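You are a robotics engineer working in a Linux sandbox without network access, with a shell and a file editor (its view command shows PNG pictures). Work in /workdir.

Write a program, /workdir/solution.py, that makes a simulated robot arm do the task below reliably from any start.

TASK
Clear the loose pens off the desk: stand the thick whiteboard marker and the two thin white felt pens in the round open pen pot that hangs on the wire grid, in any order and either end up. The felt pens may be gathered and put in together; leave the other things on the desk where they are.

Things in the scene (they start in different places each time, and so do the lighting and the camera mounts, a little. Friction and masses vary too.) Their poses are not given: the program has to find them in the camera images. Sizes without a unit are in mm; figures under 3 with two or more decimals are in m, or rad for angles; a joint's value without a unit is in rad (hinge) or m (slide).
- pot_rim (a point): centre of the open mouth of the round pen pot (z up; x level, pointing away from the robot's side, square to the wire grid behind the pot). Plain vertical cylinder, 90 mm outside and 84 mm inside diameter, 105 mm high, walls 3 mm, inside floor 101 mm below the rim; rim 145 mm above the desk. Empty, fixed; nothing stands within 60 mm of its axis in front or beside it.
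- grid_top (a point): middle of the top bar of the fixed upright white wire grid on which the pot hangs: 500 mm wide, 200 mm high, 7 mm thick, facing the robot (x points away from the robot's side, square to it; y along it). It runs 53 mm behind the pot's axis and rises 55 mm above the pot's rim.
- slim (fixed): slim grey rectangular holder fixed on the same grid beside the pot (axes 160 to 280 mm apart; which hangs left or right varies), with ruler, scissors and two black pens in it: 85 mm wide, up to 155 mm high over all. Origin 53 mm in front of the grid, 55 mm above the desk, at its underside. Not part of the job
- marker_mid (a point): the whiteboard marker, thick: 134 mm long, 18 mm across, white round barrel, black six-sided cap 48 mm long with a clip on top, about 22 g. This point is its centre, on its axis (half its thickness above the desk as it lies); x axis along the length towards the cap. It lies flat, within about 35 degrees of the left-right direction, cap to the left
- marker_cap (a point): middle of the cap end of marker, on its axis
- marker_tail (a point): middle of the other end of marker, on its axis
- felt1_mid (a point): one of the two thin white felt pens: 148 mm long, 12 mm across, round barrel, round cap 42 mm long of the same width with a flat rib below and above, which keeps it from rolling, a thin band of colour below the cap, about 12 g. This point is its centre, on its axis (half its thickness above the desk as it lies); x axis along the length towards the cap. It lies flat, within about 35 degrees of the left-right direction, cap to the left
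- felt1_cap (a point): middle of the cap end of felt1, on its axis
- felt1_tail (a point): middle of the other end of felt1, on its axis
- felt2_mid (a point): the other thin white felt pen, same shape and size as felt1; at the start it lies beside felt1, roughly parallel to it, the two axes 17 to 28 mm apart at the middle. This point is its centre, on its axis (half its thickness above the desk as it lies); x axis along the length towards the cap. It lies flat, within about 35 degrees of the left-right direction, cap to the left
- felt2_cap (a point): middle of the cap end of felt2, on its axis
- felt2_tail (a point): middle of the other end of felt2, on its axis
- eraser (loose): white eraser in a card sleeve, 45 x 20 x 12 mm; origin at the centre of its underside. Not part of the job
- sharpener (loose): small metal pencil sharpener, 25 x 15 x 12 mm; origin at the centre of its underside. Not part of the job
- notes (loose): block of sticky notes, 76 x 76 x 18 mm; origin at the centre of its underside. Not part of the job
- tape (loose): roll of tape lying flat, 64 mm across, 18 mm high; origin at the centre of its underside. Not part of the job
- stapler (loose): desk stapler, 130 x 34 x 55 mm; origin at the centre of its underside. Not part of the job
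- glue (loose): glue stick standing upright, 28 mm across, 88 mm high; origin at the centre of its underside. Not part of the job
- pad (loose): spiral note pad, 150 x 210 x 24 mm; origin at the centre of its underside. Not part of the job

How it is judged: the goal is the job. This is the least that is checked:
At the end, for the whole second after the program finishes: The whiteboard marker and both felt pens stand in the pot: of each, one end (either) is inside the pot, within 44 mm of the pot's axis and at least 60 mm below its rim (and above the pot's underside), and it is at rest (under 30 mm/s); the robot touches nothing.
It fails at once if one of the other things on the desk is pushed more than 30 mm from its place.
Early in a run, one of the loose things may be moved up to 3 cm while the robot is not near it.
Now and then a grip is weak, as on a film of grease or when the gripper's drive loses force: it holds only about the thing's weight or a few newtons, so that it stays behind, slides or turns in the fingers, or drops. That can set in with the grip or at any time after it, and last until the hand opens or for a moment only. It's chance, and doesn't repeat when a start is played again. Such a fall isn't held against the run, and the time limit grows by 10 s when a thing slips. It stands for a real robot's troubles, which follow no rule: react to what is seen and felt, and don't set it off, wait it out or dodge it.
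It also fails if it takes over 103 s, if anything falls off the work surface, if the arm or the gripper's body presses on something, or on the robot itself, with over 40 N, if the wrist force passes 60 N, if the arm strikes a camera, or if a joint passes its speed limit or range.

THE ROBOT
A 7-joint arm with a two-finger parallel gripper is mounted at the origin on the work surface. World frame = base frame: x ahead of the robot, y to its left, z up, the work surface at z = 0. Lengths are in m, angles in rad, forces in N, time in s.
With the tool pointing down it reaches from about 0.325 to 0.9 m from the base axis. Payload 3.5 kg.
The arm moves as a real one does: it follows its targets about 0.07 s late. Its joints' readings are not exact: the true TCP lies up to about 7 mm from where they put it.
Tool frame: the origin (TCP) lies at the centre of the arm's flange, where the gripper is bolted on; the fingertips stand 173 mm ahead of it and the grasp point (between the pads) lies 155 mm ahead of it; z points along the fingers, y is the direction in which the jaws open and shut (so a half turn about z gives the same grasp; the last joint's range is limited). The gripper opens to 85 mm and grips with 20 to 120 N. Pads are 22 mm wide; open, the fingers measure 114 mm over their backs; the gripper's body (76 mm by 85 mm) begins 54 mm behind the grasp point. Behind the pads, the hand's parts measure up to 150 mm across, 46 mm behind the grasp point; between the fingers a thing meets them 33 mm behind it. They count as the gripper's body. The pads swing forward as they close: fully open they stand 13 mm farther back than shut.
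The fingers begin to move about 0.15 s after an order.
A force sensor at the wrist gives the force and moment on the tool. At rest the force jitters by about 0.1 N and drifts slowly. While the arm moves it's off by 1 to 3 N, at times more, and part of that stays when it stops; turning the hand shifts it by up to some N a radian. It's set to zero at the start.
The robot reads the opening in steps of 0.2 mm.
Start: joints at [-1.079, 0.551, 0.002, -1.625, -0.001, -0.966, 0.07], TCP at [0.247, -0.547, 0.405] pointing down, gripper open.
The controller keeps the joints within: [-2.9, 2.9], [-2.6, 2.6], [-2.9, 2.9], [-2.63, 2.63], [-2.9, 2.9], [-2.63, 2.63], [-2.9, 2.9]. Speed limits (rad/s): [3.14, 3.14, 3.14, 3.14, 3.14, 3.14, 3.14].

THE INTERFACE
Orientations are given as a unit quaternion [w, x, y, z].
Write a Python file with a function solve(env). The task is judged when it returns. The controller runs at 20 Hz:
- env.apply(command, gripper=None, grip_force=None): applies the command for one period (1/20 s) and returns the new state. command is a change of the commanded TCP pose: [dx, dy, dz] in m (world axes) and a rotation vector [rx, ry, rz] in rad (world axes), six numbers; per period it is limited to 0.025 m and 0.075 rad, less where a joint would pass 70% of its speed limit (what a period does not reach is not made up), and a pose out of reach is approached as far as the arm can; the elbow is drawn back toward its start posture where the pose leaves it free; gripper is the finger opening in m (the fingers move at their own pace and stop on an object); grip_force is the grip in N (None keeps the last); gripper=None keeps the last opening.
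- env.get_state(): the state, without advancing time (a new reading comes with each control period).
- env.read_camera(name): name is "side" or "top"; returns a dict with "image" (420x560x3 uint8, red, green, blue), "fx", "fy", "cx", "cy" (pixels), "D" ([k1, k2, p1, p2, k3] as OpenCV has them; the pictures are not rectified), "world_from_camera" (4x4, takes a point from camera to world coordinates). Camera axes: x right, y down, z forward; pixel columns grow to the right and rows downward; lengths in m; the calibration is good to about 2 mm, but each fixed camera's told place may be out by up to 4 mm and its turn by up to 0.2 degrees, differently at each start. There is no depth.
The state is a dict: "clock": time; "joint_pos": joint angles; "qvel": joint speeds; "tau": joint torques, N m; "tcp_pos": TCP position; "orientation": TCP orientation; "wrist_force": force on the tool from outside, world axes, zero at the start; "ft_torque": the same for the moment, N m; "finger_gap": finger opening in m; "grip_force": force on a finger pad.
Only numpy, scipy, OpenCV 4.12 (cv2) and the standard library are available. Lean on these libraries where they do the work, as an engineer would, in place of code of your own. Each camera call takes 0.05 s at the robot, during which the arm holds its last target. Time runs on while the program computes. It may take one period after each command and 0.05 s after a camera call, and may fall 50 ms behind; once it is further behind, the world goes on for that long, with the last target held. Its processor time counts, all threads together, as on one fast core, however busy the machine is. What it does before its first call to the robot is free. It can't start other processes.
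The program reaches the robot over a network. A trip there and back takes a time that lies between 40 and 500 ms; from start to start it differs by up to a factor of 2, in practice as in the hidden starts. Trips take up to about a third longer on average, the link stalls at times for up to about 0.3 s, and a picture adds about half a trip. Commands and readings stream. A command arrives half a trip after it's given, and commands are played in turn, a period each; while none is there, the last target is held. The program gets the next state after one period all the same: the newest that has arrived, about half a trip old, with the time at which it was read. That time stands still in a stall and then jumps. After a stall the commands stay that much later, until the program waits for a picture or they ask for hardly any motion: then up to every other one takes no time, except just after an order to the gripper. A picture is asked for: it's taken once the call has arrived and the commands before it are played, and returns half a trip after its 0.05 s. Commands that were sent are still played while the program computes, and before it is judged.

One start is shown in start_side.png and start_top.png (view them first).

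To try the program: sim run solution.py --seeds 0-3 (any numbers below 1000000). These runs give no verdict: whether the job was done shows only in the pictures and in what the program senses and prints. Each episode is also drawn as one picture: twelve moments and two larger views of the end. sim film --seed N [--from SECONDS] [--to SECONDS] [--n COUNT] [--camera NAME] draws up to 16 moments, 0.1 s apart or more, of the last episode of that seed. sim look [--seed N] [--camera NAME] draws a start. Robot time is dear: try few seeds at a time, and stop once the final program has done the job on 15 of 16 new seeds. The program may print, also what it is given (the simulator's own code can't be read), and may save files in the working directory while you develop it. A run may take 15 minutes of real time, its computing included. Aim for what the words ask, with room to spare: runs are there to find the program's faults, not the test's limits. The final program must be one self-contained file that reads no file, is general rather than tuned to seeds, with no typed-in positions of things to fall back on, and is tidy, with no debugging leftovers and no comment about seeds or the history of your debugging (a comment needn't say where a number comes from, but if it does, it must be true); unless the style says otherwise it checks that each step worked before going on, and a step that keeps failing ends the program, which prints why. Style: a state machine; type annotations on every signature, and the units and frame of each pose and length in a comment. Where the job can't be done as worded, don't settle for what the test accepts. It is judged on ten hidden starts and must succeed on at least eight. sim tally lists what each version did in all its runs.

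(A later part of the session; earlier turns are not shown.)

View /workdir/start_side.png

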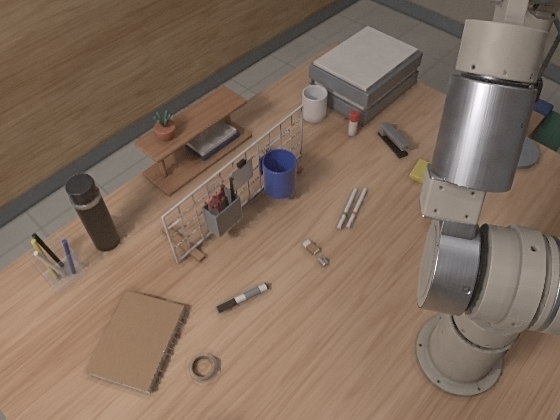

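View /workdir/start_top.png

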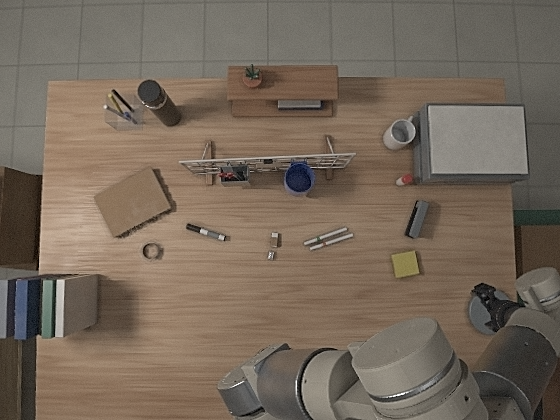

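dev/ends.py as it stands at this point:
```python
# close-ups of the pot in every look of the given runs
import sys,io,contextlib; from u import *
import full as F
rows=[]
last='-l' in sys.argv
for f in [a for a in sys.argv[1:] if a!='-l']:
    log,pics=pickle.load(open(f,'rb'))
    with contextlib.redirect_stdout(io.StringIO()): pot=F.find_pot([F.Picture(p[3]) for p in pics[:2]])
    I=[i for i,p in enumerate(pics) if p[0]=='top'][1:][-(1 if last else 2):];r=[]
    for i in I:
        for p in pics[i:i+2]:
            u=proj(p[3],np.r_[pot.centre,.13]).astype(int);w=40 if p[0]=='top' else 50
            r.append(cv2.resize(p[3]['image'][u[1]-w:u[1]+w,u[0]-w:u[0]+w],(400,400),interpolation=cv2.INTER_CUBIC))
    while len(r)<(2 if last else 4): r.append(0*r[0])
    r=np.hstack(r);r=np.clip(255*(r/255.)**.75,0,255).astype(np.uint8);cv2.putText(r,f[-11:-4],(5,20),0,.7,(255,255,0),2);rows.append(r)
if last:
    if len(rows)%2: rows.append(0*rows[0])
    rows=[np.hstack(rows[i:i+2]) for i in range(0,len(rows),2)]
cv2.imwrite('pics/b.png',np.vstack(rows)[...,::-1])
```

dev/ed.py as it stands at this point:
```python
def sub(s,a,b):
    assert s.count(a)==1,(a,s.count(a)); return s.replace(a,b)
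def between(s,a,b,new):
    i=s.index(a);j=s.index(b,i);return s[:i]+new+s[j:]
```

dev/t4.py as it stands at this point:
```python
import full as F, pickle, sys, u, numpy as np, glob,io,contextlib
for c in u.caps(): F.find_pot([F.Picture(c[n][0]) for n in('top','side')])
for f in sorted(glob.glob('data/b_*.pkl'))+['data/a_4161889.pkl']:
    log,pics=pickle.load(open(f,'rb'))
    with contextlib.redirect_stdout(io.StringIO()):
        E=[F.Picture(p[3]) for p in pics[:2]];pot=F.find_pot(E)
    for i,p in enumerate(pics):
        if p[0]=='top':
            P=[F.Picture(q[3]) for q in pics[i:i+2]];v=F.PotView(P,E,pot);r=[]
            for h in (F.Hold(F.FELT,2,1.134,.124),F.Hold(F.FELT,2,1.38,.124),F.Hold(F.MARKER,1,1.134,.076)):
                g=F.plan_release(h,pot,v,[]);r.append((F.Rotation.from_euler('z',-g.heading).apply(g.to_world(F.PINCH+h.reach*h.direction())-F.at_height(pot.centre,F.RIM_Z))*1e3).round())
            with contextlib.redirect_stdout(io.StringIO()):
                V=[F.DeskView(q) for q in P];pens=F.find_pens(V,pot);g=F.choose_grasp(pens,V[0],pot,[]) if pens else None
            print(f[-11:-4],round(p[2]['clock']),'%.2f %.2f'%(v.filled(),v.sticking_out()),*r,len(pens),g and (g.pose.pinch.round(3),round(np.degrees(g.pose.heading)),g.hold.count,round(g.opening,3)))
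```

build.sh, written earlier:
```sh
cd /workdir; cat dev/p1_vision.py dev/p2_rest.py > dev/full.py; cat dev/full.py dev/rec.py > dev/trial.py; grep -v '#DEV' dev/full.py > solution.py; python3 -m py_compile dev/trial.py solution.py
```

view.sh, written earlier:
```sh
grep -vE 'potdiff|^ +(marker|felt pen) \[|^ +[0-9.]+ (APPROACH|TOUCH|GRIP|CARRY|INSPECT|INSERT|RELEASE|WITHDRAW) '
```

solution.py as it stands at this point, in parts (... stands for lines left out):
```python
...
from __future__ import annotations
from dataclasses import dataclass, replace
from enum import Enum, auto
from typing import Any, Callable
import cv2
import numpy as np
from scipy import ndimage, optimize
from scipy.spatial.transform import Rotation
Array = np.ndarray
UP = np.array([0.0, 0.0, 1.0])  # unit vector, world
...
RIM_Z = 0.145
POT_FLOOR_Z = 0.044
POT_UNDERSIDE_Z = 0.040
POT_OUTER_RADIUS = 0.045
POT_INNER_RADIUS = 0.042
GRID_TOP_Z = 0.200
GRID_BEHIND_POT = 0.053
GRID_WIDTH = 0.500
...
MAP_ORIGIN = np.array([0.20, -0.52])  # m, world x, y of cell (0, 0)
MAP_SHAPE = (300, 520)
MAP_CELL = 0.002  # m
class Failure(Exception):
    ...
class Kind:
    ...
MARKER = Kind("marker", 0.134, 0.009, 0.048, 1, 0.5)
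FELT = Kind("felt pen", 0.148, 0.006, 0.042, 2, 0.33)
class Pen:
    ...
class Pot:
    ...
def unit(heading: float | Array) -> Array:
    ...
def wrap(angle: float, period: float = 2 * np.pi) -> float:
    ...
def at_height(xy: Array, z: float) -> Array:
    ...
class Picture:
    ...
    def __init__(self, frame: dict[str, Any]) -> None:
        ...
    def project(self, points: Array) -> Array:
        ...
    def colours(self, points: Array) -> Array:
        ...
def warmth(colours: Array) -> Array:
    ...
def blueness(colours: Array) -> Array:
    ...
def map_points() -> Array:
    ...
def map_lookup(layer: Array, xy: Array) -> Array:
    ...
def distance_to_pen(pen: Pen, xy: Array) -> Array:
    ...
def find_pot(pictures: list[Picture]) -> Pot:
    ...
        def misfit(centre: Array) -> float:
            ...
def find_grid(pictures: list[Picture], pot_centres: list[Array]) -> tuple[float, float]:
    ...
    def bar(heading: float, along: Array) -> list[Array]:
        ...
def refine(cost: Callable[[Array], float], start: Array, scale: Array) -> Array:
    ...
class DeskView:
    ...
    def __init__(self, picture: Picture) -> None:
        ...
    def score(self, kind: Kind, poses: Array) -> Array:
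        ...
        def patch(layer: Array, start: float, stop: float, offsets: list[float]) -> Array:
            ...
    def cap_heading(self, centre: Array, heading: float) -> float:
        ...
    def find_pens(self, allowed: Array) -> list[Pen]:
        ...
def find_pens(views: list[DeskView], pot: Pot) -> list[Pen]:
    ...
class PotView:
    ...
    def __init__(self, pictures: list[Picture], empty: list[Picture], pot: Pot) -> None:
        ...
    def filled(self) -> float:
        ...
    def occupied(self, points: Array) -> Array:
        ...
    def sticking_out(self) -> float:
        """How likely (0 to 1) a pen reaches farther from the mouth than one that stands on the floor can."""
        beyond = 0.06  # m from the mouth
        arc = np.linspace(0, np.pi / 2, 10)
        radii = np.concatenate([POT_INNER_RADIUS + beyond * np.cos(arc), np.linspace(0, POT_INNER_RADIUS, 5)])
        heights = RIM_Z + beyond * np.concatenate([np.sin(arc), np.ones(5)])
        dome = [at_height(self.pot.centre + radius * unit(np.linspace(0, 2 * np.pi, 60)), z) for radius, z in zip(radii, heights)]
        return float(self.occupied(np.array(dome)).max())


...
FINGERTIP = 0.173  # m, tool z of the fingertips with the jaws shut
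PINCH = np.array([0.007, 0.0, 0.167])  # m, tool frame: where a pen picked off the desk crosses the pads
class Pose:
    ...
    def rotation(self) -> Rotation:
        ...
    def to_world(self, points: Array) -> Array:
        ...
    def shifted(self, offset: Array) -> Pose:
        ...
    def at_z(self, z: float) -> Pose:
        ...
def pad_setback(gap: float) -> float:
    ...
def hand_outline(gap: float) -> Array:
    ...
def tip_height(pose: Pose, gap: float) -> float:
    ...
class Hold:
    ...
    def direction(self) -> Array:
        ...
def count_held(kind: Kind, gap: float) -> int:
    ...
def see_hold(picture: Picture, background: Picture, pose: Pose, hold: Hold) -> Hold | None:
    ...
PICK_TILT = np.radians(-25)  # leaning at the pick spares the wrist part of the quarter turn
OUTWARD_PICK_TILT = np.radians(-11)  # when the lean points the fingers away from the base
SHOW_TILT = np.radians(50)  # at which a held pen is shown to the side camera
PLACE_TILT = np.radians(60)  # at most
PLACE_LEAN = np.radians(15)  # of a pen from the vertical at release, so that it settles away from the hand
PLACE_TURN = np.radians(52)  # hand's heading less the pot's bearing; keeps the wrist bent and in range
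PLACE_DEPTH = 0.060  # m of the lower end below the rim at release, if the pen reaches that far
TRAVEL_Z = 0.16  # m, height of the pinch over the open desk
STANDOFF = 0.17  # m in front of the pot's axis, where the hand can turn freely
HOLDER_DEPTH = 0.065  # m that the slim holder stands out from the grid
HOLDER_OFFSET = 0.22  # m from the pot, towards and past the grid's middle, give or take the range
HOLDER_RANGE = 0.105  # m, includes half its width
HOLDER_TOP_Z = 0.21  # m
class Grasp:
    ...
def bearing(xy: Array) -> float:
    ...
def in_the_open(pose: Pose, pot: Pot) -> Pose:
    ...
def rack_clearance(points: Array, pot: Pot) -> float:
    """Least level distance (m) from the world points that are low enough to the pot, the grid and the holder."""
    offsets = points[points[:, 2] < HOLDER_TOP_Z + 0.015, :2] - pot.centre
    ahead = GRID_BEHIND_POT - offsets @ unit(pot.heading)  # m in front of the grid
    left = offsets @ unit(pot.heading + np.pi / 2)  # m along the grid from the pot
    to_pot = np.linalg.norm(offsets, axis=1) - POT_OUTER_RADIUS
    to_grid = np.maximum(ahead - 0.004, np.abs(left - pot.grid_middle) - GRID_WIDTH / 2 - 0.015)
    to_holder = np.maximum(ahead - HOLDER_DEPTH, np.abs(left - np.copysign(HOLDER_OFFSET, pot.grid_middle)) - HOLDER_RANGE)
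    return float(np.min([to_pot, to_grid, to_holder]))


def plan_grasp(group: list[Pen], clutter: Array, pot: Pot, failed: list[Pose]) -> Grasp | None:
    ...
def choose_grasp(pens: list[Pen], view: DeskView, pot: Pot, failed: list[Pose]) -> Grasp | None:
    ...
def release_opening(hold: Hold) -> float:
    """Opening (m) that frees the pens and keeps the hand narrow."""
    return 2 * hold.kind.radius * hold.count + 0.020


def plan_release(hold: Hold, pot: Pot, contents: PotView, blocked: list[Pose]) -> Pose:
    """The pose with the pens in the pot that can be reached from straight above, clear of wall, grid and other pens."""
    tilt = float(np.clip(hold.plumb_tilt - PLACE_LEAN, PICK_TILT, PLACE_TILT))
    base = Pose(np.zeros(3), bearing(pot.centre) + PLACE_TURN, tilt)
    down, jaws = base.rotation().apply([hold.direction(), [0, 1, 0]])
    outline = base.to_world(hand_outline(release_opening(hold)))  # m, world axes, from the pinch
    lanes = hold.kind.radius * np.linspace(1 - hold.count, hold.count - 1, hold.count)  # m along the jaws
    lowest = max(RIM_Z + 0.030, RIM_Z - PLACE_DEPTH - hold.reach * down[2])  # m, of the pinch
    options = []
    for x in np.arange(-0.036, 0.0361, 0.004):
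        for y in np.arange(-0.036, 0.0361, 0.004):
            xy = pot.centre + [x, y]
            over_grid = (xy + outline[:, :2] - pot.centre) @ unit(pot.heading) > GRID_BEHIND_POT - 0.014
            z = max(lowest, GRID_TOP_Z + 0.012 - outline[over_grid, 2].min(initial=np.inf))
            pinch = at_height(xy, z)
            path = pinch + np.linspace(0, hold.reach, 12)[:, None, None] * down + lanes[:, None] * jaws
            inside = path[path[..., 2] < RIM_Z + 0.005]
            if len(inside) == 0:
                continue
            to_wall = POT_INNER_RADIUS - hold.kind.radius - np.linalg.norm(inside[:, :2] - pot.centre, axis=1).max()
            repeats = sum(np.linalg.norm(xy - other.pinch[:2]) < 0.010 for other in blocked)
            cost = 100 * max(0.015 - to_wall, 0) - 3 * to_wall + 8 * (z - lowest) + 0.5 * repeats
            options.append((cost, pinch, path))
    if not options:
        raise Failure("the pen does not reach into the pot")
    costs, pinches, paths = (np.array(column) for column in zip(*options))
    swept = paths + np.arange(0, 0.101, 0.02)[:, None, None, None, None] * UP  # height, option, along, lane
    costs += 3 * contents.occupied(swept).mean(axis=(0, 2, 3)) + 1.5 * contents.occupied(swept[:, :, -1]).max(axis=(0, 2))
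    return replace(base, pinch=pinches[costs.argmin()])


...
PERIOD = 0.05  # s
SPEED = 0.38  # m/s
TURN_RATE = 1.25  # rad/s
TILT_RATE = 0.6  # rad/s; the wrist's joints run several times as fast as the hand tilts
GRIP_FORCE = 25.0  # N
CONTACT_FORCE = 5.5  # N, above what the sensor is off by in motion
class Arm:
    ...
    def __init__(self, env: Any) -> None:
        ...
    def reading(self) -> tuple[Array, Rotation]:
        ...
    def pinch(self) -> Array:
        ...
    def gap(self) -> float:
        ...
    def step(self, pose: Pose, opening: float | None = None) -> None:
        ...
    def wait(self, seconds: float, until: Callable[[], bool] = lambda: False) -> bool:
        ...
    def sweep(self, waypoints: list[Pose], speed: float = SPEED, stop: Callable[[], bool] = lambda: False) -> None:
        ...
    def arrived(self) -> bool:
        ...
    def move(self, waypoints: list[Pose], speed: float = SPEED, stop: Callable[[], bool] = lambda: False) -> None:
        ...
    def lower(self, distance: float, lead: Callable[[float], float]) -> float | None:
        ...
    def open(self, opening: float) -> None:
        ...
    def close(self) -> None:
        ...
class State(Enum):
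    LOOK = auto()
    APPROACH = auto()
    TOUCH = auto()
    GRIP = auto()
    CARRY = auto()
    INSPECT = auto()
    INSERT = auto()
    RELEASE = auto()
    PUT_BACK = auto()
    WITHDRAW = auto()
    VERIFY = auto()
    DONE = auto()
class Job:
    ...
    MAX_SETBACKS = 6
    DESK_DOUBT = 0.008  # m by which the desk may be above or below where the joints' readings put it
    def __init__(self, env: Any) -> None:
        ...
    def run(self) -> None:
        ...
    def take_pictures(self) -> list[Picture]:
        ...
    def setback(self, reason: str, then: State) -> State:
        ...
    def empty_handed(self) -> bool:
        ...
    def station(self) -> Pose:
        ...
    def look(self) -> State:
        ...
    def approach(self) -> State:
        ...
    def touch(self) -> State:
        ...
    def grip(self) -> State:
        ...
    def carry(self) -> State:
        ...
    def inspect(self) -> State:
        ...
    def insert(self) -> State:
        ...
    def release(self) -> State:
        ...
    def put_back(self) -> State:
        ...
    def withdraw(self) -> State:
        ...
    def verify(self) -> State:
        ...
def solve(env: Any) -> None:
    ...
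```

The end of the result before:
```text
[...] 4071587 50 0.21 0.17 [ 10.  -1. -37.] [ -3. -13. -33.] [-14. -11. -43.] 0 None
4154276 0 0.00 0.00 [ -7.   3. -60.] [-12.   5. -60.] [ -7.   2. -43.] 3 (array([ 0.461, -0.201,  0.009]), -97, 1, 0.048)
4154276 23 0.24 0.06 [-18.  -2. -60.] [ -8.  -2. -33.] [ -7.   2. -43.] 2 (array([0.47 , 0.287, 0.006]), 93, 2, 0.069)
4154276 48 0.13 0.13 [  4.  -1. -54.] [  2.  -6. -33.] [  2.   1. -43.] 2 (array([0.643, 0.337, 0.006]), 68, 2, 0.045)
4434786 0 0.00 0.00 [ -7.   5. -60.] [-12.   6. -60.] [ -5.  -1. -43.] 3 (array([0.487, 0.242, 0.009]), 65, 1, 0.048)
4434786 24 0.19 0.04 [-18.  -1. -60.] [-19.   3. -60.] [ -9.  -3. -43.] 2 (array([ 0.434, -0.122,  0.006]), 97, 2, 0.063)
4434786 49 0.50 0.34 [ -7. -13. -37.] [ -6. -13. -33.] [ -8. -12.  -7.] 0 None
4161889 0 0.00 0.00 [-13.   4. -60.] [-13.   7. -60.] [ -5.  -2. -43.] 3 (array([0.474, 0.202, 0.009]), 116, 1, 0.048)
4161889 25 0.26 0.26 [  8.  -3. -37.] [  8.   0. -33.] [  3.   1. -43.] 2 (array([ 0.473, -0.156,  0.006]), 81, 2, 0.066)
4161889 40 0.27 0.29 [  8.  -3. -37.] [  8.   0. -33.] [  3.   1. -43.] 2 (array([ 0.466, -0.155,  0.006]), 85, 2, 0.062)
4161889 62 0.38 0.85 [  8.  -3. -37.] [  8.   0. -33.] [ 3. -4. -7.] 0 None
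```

```bash
cd /workdir; python3 dev/ends.py data/a_4161889.pkl; python3 - <<'E'
import sys; sys.path.insert(0,'dev')
import full as F, pickle, numpy as np, cv2
log,pics=pickle.load(open('data/a_4161889.pkl','rb'))
E=[F.Picture(p[3]) for p in pics[:2]];pot=F.find_pot(E);P=[F.Picture(p[3]) for p in pics[-2:]];v=F.PotView(P,E,pot)
r=[]
for p,c in zip(P,v.changed):
    u=p.project(np.r_[pot.centre,.13]).astype(int);w=45;r.append(cv2.resize(c[u[1]-w:u[1]+w,u[0]-w:u[0]+w],(400,400))*255)
b=cv2.imread('pics/b.png');cv2.imwrite('pics/b.png',np.hstack([b[:,800:],cv2.cvtColor(np.hstack(r).astype(np.uint8),cv2.COLOR_GRAY2BGR)]))
E
```

View /workdir/pics/b.png

```text
potdiff [ 0.0024 -0.0096] 0.8573632
    grid -5.5 0.1 [ 0.622 -0.118]
```

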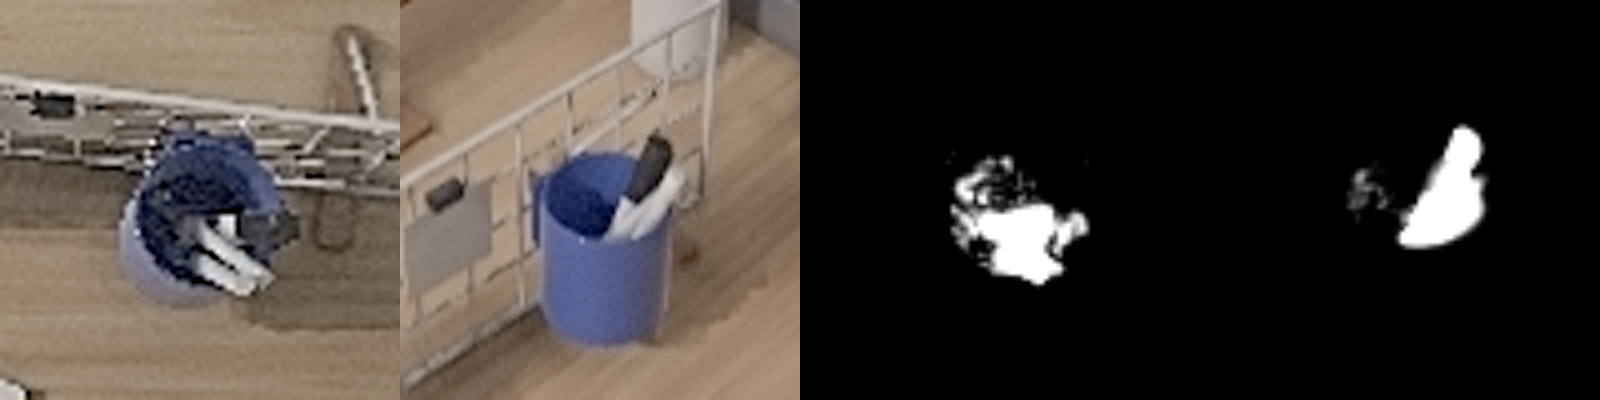

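```bash
cd /workdir; python3 - <<'E'
import sys; sys.path.insert(0,'dev')
from ed import *
s=open('dev/p2_rest.py').read()
s=between(s,'        """How likely (0 to 1) a pen reaches farther','\n\n# -----','''        """How likely (0 to 1) a pen lies over the rim, farther out than one that stands on the floor can lean."""
        ring = self.pot.centre + 0.082 * unit(np.linspace(0, 2 * np.pi, 90))  # m, world x, y
        return float(self.occupied(np.array([at_height(ring, z) for z in RIM_Z + np.arange(0.005, 0.05, 0.01)])).max())
''')
s=sub(s,"hold.count + 0.020","hold.count + 0.014")
s=sub(s,"GRID_WIDTH / 2 - 0.015","GRID_WIDTH / 2 - 0.03")
s=sub(s,"""            cost = 100 * max(0.015 - to_wall, 0) - 3 * to_wall + 8 * (z - lowest) + 0.5 * repeats
""","""            # A foot on the near side of the axis keeps a leaning pen from rolling round the rim.
            foot = (path[-1, :, :2].mean(axis=0) - pot.centre) @ unit(base.heading)  # m beyond the axis
            cost = 100 * max(0.015 - to_wall, 0) - 3 * to_wall + 6 * foot + 25 * (z - lowest) + 0.5 * repeats
""")
open('dev/p2_rest.py','w').write(s)
E
sh dev/build.sh; python3 dev/t4.py | grep -vE 'potdiff|grid' | cut -c1-75; sim run dev/trial.py --seeds 4-6 > out2.txt;  sim run dev/trial.py --seeds 8-10 >> out2.txt; sh dev/view.sh < out2.txt
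```

```text
4038119 0 0.00 0.00 [-18.   2. -60.] [-18.   5. -60.] [-17.  -3. -43.] 3 (a
4038119 23 0.24 0.00 [-18.  -3. -60.] [-18.   5. -60.] [-17.  -3. -43.] 2 (
4038119 42 0.45 0.00 [-21.  -0. -60.] [-21.   2. -60.] [-14. -11. -43.] 0 N
4065128 0 0.00 0.00 [-18.  -3. -60.] [-18.   0. -60.] [-17.   3. -43.] 3 (a
4065128 7 0.00 0.00 [-18.  -3. -60.] [-18.   0. -60.] [-17.   3. -43.] 3 (a
4065128 28 0.23 0.00 [-18.  -3. -60.] [-18.   0. -60.] [-17.  -3. -43.] 2 (
4065128 51 0.57 0.00 [-18.  -8. -60.] [-21.  -3. -60.] [-11. -14. -43.] 0 N
4071587 0 0.00 0.00 [-18.  -2. -60.] [-18.   1. -60.] [-17.   3. -43.] 3 (a
4071587 24 0.22 0.00 [-18.  -2. -60.] [-18.   1. -60.] [-17.  -3. -43.] 2 (
4071587 50 0.21 0.00 [ -9. -11. -53.] [-21.  -2. -60.] [-11. -14. -43.] 0 N
4154276 0 0.00 0.00 [-20.   2. -60.] [-19.   1. -60.] [-16.   2. -43.] 3 (a
4154276 23 0.24 0.00 [-16.  -6. -60.] [-17.  -2. -60.] [-16.   2. -43.] 2 (
4154276 48 0.13 0.01 [-16.  -6. -60.] [-17.  -2. -60.] [-16.  -7. -42.] 2 (
4434786 0 0.00 0.00 [-18.  -1. -60.] [-19.   3. -60.] [-16.   2. -43.] 3 (a
4434786 24 0.19 0.00 [-18.  -1. -60.] [-19.   3. -60.] [-16.   2. -43.] 2 (
4434786 49 0.50 0.00 [-12.  -3. -60.] [-17.  -1. -60.] [-14. -11. -42.] 0 N
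4161889 0 0.00 0.00 [-18.  -2. -60.] [-18.   1. -60.] [-17.   3. -43.] 3 (a
4161889 25 0.26 0.00 [ -2.  10. -60.] [ -1.   8. -51.] [  3.   1. -43.] 2 (
4161889 40 0.27 0.00 [ -2.  10. -60.] [ -1.   8. -51.] [  3.   1. -43.] 2 (
4161889 62 0.38 0.00 [  2.   2. -53.] [  8.   0. -32.] [  3.   1. -43.] 0 N
seed 4: ran (48.68 s, 0.79 s of it while the program computed)
  peaks (forces smoothed over 0.04 s; joint_speed as a share of its limit): {'wrist_N': 24.34, 'joint_speed': 0.4}
  printed:
        grid -5.5 0.11 [ 0.642 -0.099]
    0.0 LOOK [-1.08  0.55  0.   -1.62  0.   -0.97  0.07] 0.0854
        filled 0.0
        grasp [0.471 0.258 0.009] 115.0 0.048 1 0.076
        desk at -0.0019
        hold [60. 61.] 0.099 0.0 23.6 1.1 expected 65.0 0.076
        release [-0.017  0.003 -0.06 ] [43. 50.]
        met None 0.125 0.018984
    23.1 LOOK [-0.97  0.62 -0.19 -1.54  0.14 -0.99 -1.63] 0.0321
        filled 0.238
        grasp [ 0.46  -0.176  0.006] 98.0 0.065 2 0.123
        desk at -0.0019
        hold [74. 74.] 0.12 0.0 29.6 0.0 expected 79.0 0.123
        release [-0.018  0.001 -0.06 ] [43. 60.]
        met None 0.125 0.0226
    46.4 LOOK [-0.96  0.62 -0.2  -1.54  0.15 -0.99 -1.63] 0.038
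        filled 0.536
    46.4 VERIFY [-0.96  0.62 -0.2  -1.54  0.15 -0.99 -1.63] 0.038
        sticks 2.0601476080628345e-08
    The marker and both felt pens are in the pot.
    tag 4071587
seed 5: ran (48.56 s, 0.82 s of it while the program computed)
  peaks (forces smoothed over 0.04 s; joint_speed as a share of its limit): {'wrist_N': 20.15, 'joint_speed': 0.55}
  printed:
        grid -3.0 -0.105 [0.654 0.145]
    0.0 LOOK [-1.08  0.55  0.   -1.62  0.   -0.97  0.07] 0.0854
        filled 0.0
        grasp [ 0.461 -0.201  0.009] -97.0 0.048 1 0.084
        desk at -0.0031
        hold [64. 61.] 0.079 0.002 16.1 0.1 expected 65.0 0.084
        release [-0.016 -0.002 -0.051] [64. 50.]
        met None 0.116 0.016724
    23.4 LOOK [-0.94  0.64 -0.25 -1.53  0.18 -1.   -1.66] 0.0321
        filled 0.272
        grasp [0.47  0.287 0.006] 93.0 0.068 2 0.124
        desk at -0.0019
        hold [64. 63.] 0.124 -0.008 22.7 1.3 expected 65.0 0.124
        release [-0.014 -0.009 -0.053] [64. 50.]
        met None 0.118 0.021922
    46.4 LOOK [-0.94  0.64 -0.25 -1.53  0.18 -1.   -1.66] 0.038
        filled 0.507
    46.4 VERIFY [-0.94  0.64 -0.25 -1.53  0.18 -1.   -1.66] 0.038
        sticks 1.1256614529386866e-09
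    The marker and both felt pens are in the pot.
    tag 4154276
seed 6: stopped at 49.13 s: the arm or the gripper's body pressed on something with over 40 N (gripper body on trays_c1) (49.13 s, 0.83 s of it while the program computed)
  peaks (forces smoothed over 0.04 s; joint_speed as a share of its limit): {'wrist_N': 35.79, 'joint_speed': 0.51}
  printed:
        grid -1.5 -0.11 [0.643 0.104]
    0.0 LOOK [-1.08  0.55  0.   -1.62  0.   -0.97  0.07] 0.0854
        filled 0.0
        grasp [0.487 0.242 0.009] 65.0 0.048 1 0.076
        desk at -0.0025
        hold [62. 62.] 0.077 0.0 16.8 0.6 expected 65.0 0.076
        release [-0.016  0.002 -0.043] [61. 50.]
        met None 0.108 0.016724
    23.7 LOOK [-0.94  0.64 -0.25 -1.52  0.18 -1.   -1.66] 0.0321
        filled 0.183
        grasp [ 0.434 -0.122  0.006] 97.0 0.063 2 0.124
        desk at -0.0007
        hold [74. 74.] 0.136 0.0 29.3 -0.1 expected 78.0 0.124
        release [-0.018 -0.003 -0.06 ] [61. 60.]
        met None 0.125 0.0226
    46.2 LOOK [-0.92  0.65 -0.28 -1.52  0.2  -1.01 -1.68] 0.038
        filled 0.337
        grasp [ 0.572 -0.471  0.006] -7.0 0.042 1 0.122
    tag 4434786
seed 4 drawn, picture: /workdir/pics/film_36_4.png
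seed 5 drawn, picture: /workdir/pics/film_36_5.png
seed 6 drawn, picture: /workdir/pics/film_36_6.png
3 run
seed 8: ran (47.98 s, 0.9 s of it while the program computed)
  peaks (forces smoothed over 0.04 s; joint_speed as a share of its limit): {'wrist_N': 31.08, 'joint_speed': 0.49}
  printed:
        grid 4.0 -0.095 [0.624 0.159]
    0.0 LOOK [-1.08  0.55  0.   -1.62  0.   -0.97  0.07] 0.0854
        filled 0.0
        grasp [0.451 0.238 0.009] 77.0 0.048 1 0.076
        desk at -0.0023
        hold [68. 64.] 0.069 0.0 14.5 0.0 expected 65.0 0.076
        release [-0.016  0.002 -0.043] [66. 50.]
        met None 0.108 0.016724
    23.0 LOOK [-0.92  0.65 -0.28 -1.52  0.2  -1.01 -1.68] 0.0321
        filled 0.27
        grasp [ 0.443 -0.151  0.006] 107.0 0.059 2 0.124
        desk at -0.0018
        hold [76. 74.] 0.14 0.002 30.4 -0.3 expected 79.0 0.124
        release [-0.022 -0.001 -0.06 ] [66. 60.]
        met None 0.125 0.0226
    45.6 LOOK [-0.91  0.66 -0.3  -1.51  0.21 -1.01 -1.69] 0.038
        filled 0.542
    45.6 VERIFY [-0.91  0.66 -0.3  -1.51  0.21 -1.01 -1.69] 0.038
        sticks 1.664958448888143e-11
    The marker and both felt pens are in the pot.
    tag 4374714
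seed 9: ran (39.63 s, 0.57 s of it while the program computed)
  peaks (forces smoothed over 0.04 s; joint_speed as a share of its limit): {'wrist_N': 15.59, 'joint_speed': 0.46}
  printed:
        grid 3.5 -0.175 [0.646 0.113]
    0.0 LOOK [-1.08  0.55  0.   -1.62  0.   -0.97  0.07] 0.0854
        filled 0.0
        grasp [0.483 0.261 0.009] 78.0 0.048 1 0.076
        desk at -0.0027
        hold [62. 62.] 0.075 -0.008 12.8 2.4 expected 65.0 0.076
        release [-0.016  0.002 -0.043] [62. 50.]
        met None 0.108 0.016724
    22.8 LOOK [-0.94  0.64 -0.25 -1.53  0.18 -1.   -1.66] 0.0321
        filled 0.169
        grasp [ 0.47  -0.158  0.006] 81.0 0.071 2 0.124
    Stopped: the arm is stuck.
    tag 4145740
seed 10: ran (50.18 s, 0.82 s of it while the program computed)
  peaks (forces smoothed over 0.04 s; joint_speed as a share of its limit): {'wrist_N': 21.74, 'joint_speed': 0.41}
  printed:
        grid -4.5 0.085 [ 0.647 -0.111]
    0.0 LOOK [-1.08  0.55  0.   -1.62  0.   -0.97  0.07] 0.0854
        filled 0.0
        grasp [0.476 0.244 0.009] 70.0 0.048 1 0.076
        desk at -0.0025
        hold [60. 63.] 0.083 0.0 18.2 1.3 expected 65.0 0.076
        release [-0.017  0.003 -0.043] [42. 50.]
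        met None 0.108 0.017176
    23.9 LOOK [-0.98  0.62 -0.18 -1.55  0.13 -0.99 -1.62] 0.0321
        filled 0.164
        grasp [ 0.475 -0.176  0.006] 77.0 0.063 2 0.124
        desk at -0.001
        hold [64. 63.] 0.13 -0.012 25.8 1.8 expected 67.0 0.124
        release [-0.018 -0.002 -0.06 ] [42. 52.]
        met None 0.125 0.021696
    47.9 LOOK [-0.98  0.62 -0.18 -1.55  0.13 -0.99 -1.62] 0.038
        filled 0.358
    47.9 VERIFY [-0.98  0.62 -0.18 -1.55  0.13 -0.99 -1.62] 0.038
        sticks 1.4450584825964619e-12
    The marker and both felt pens are in the pot.
    tag 4421294
seed 8 drawn, picture: /workdir/pics/film_39_8.png
seed 9 drawn, picture: /workdir/pics/film_39_9.png
seed 10 drawn, picture: /workdir/pics/film_39_10.png
3 run
```

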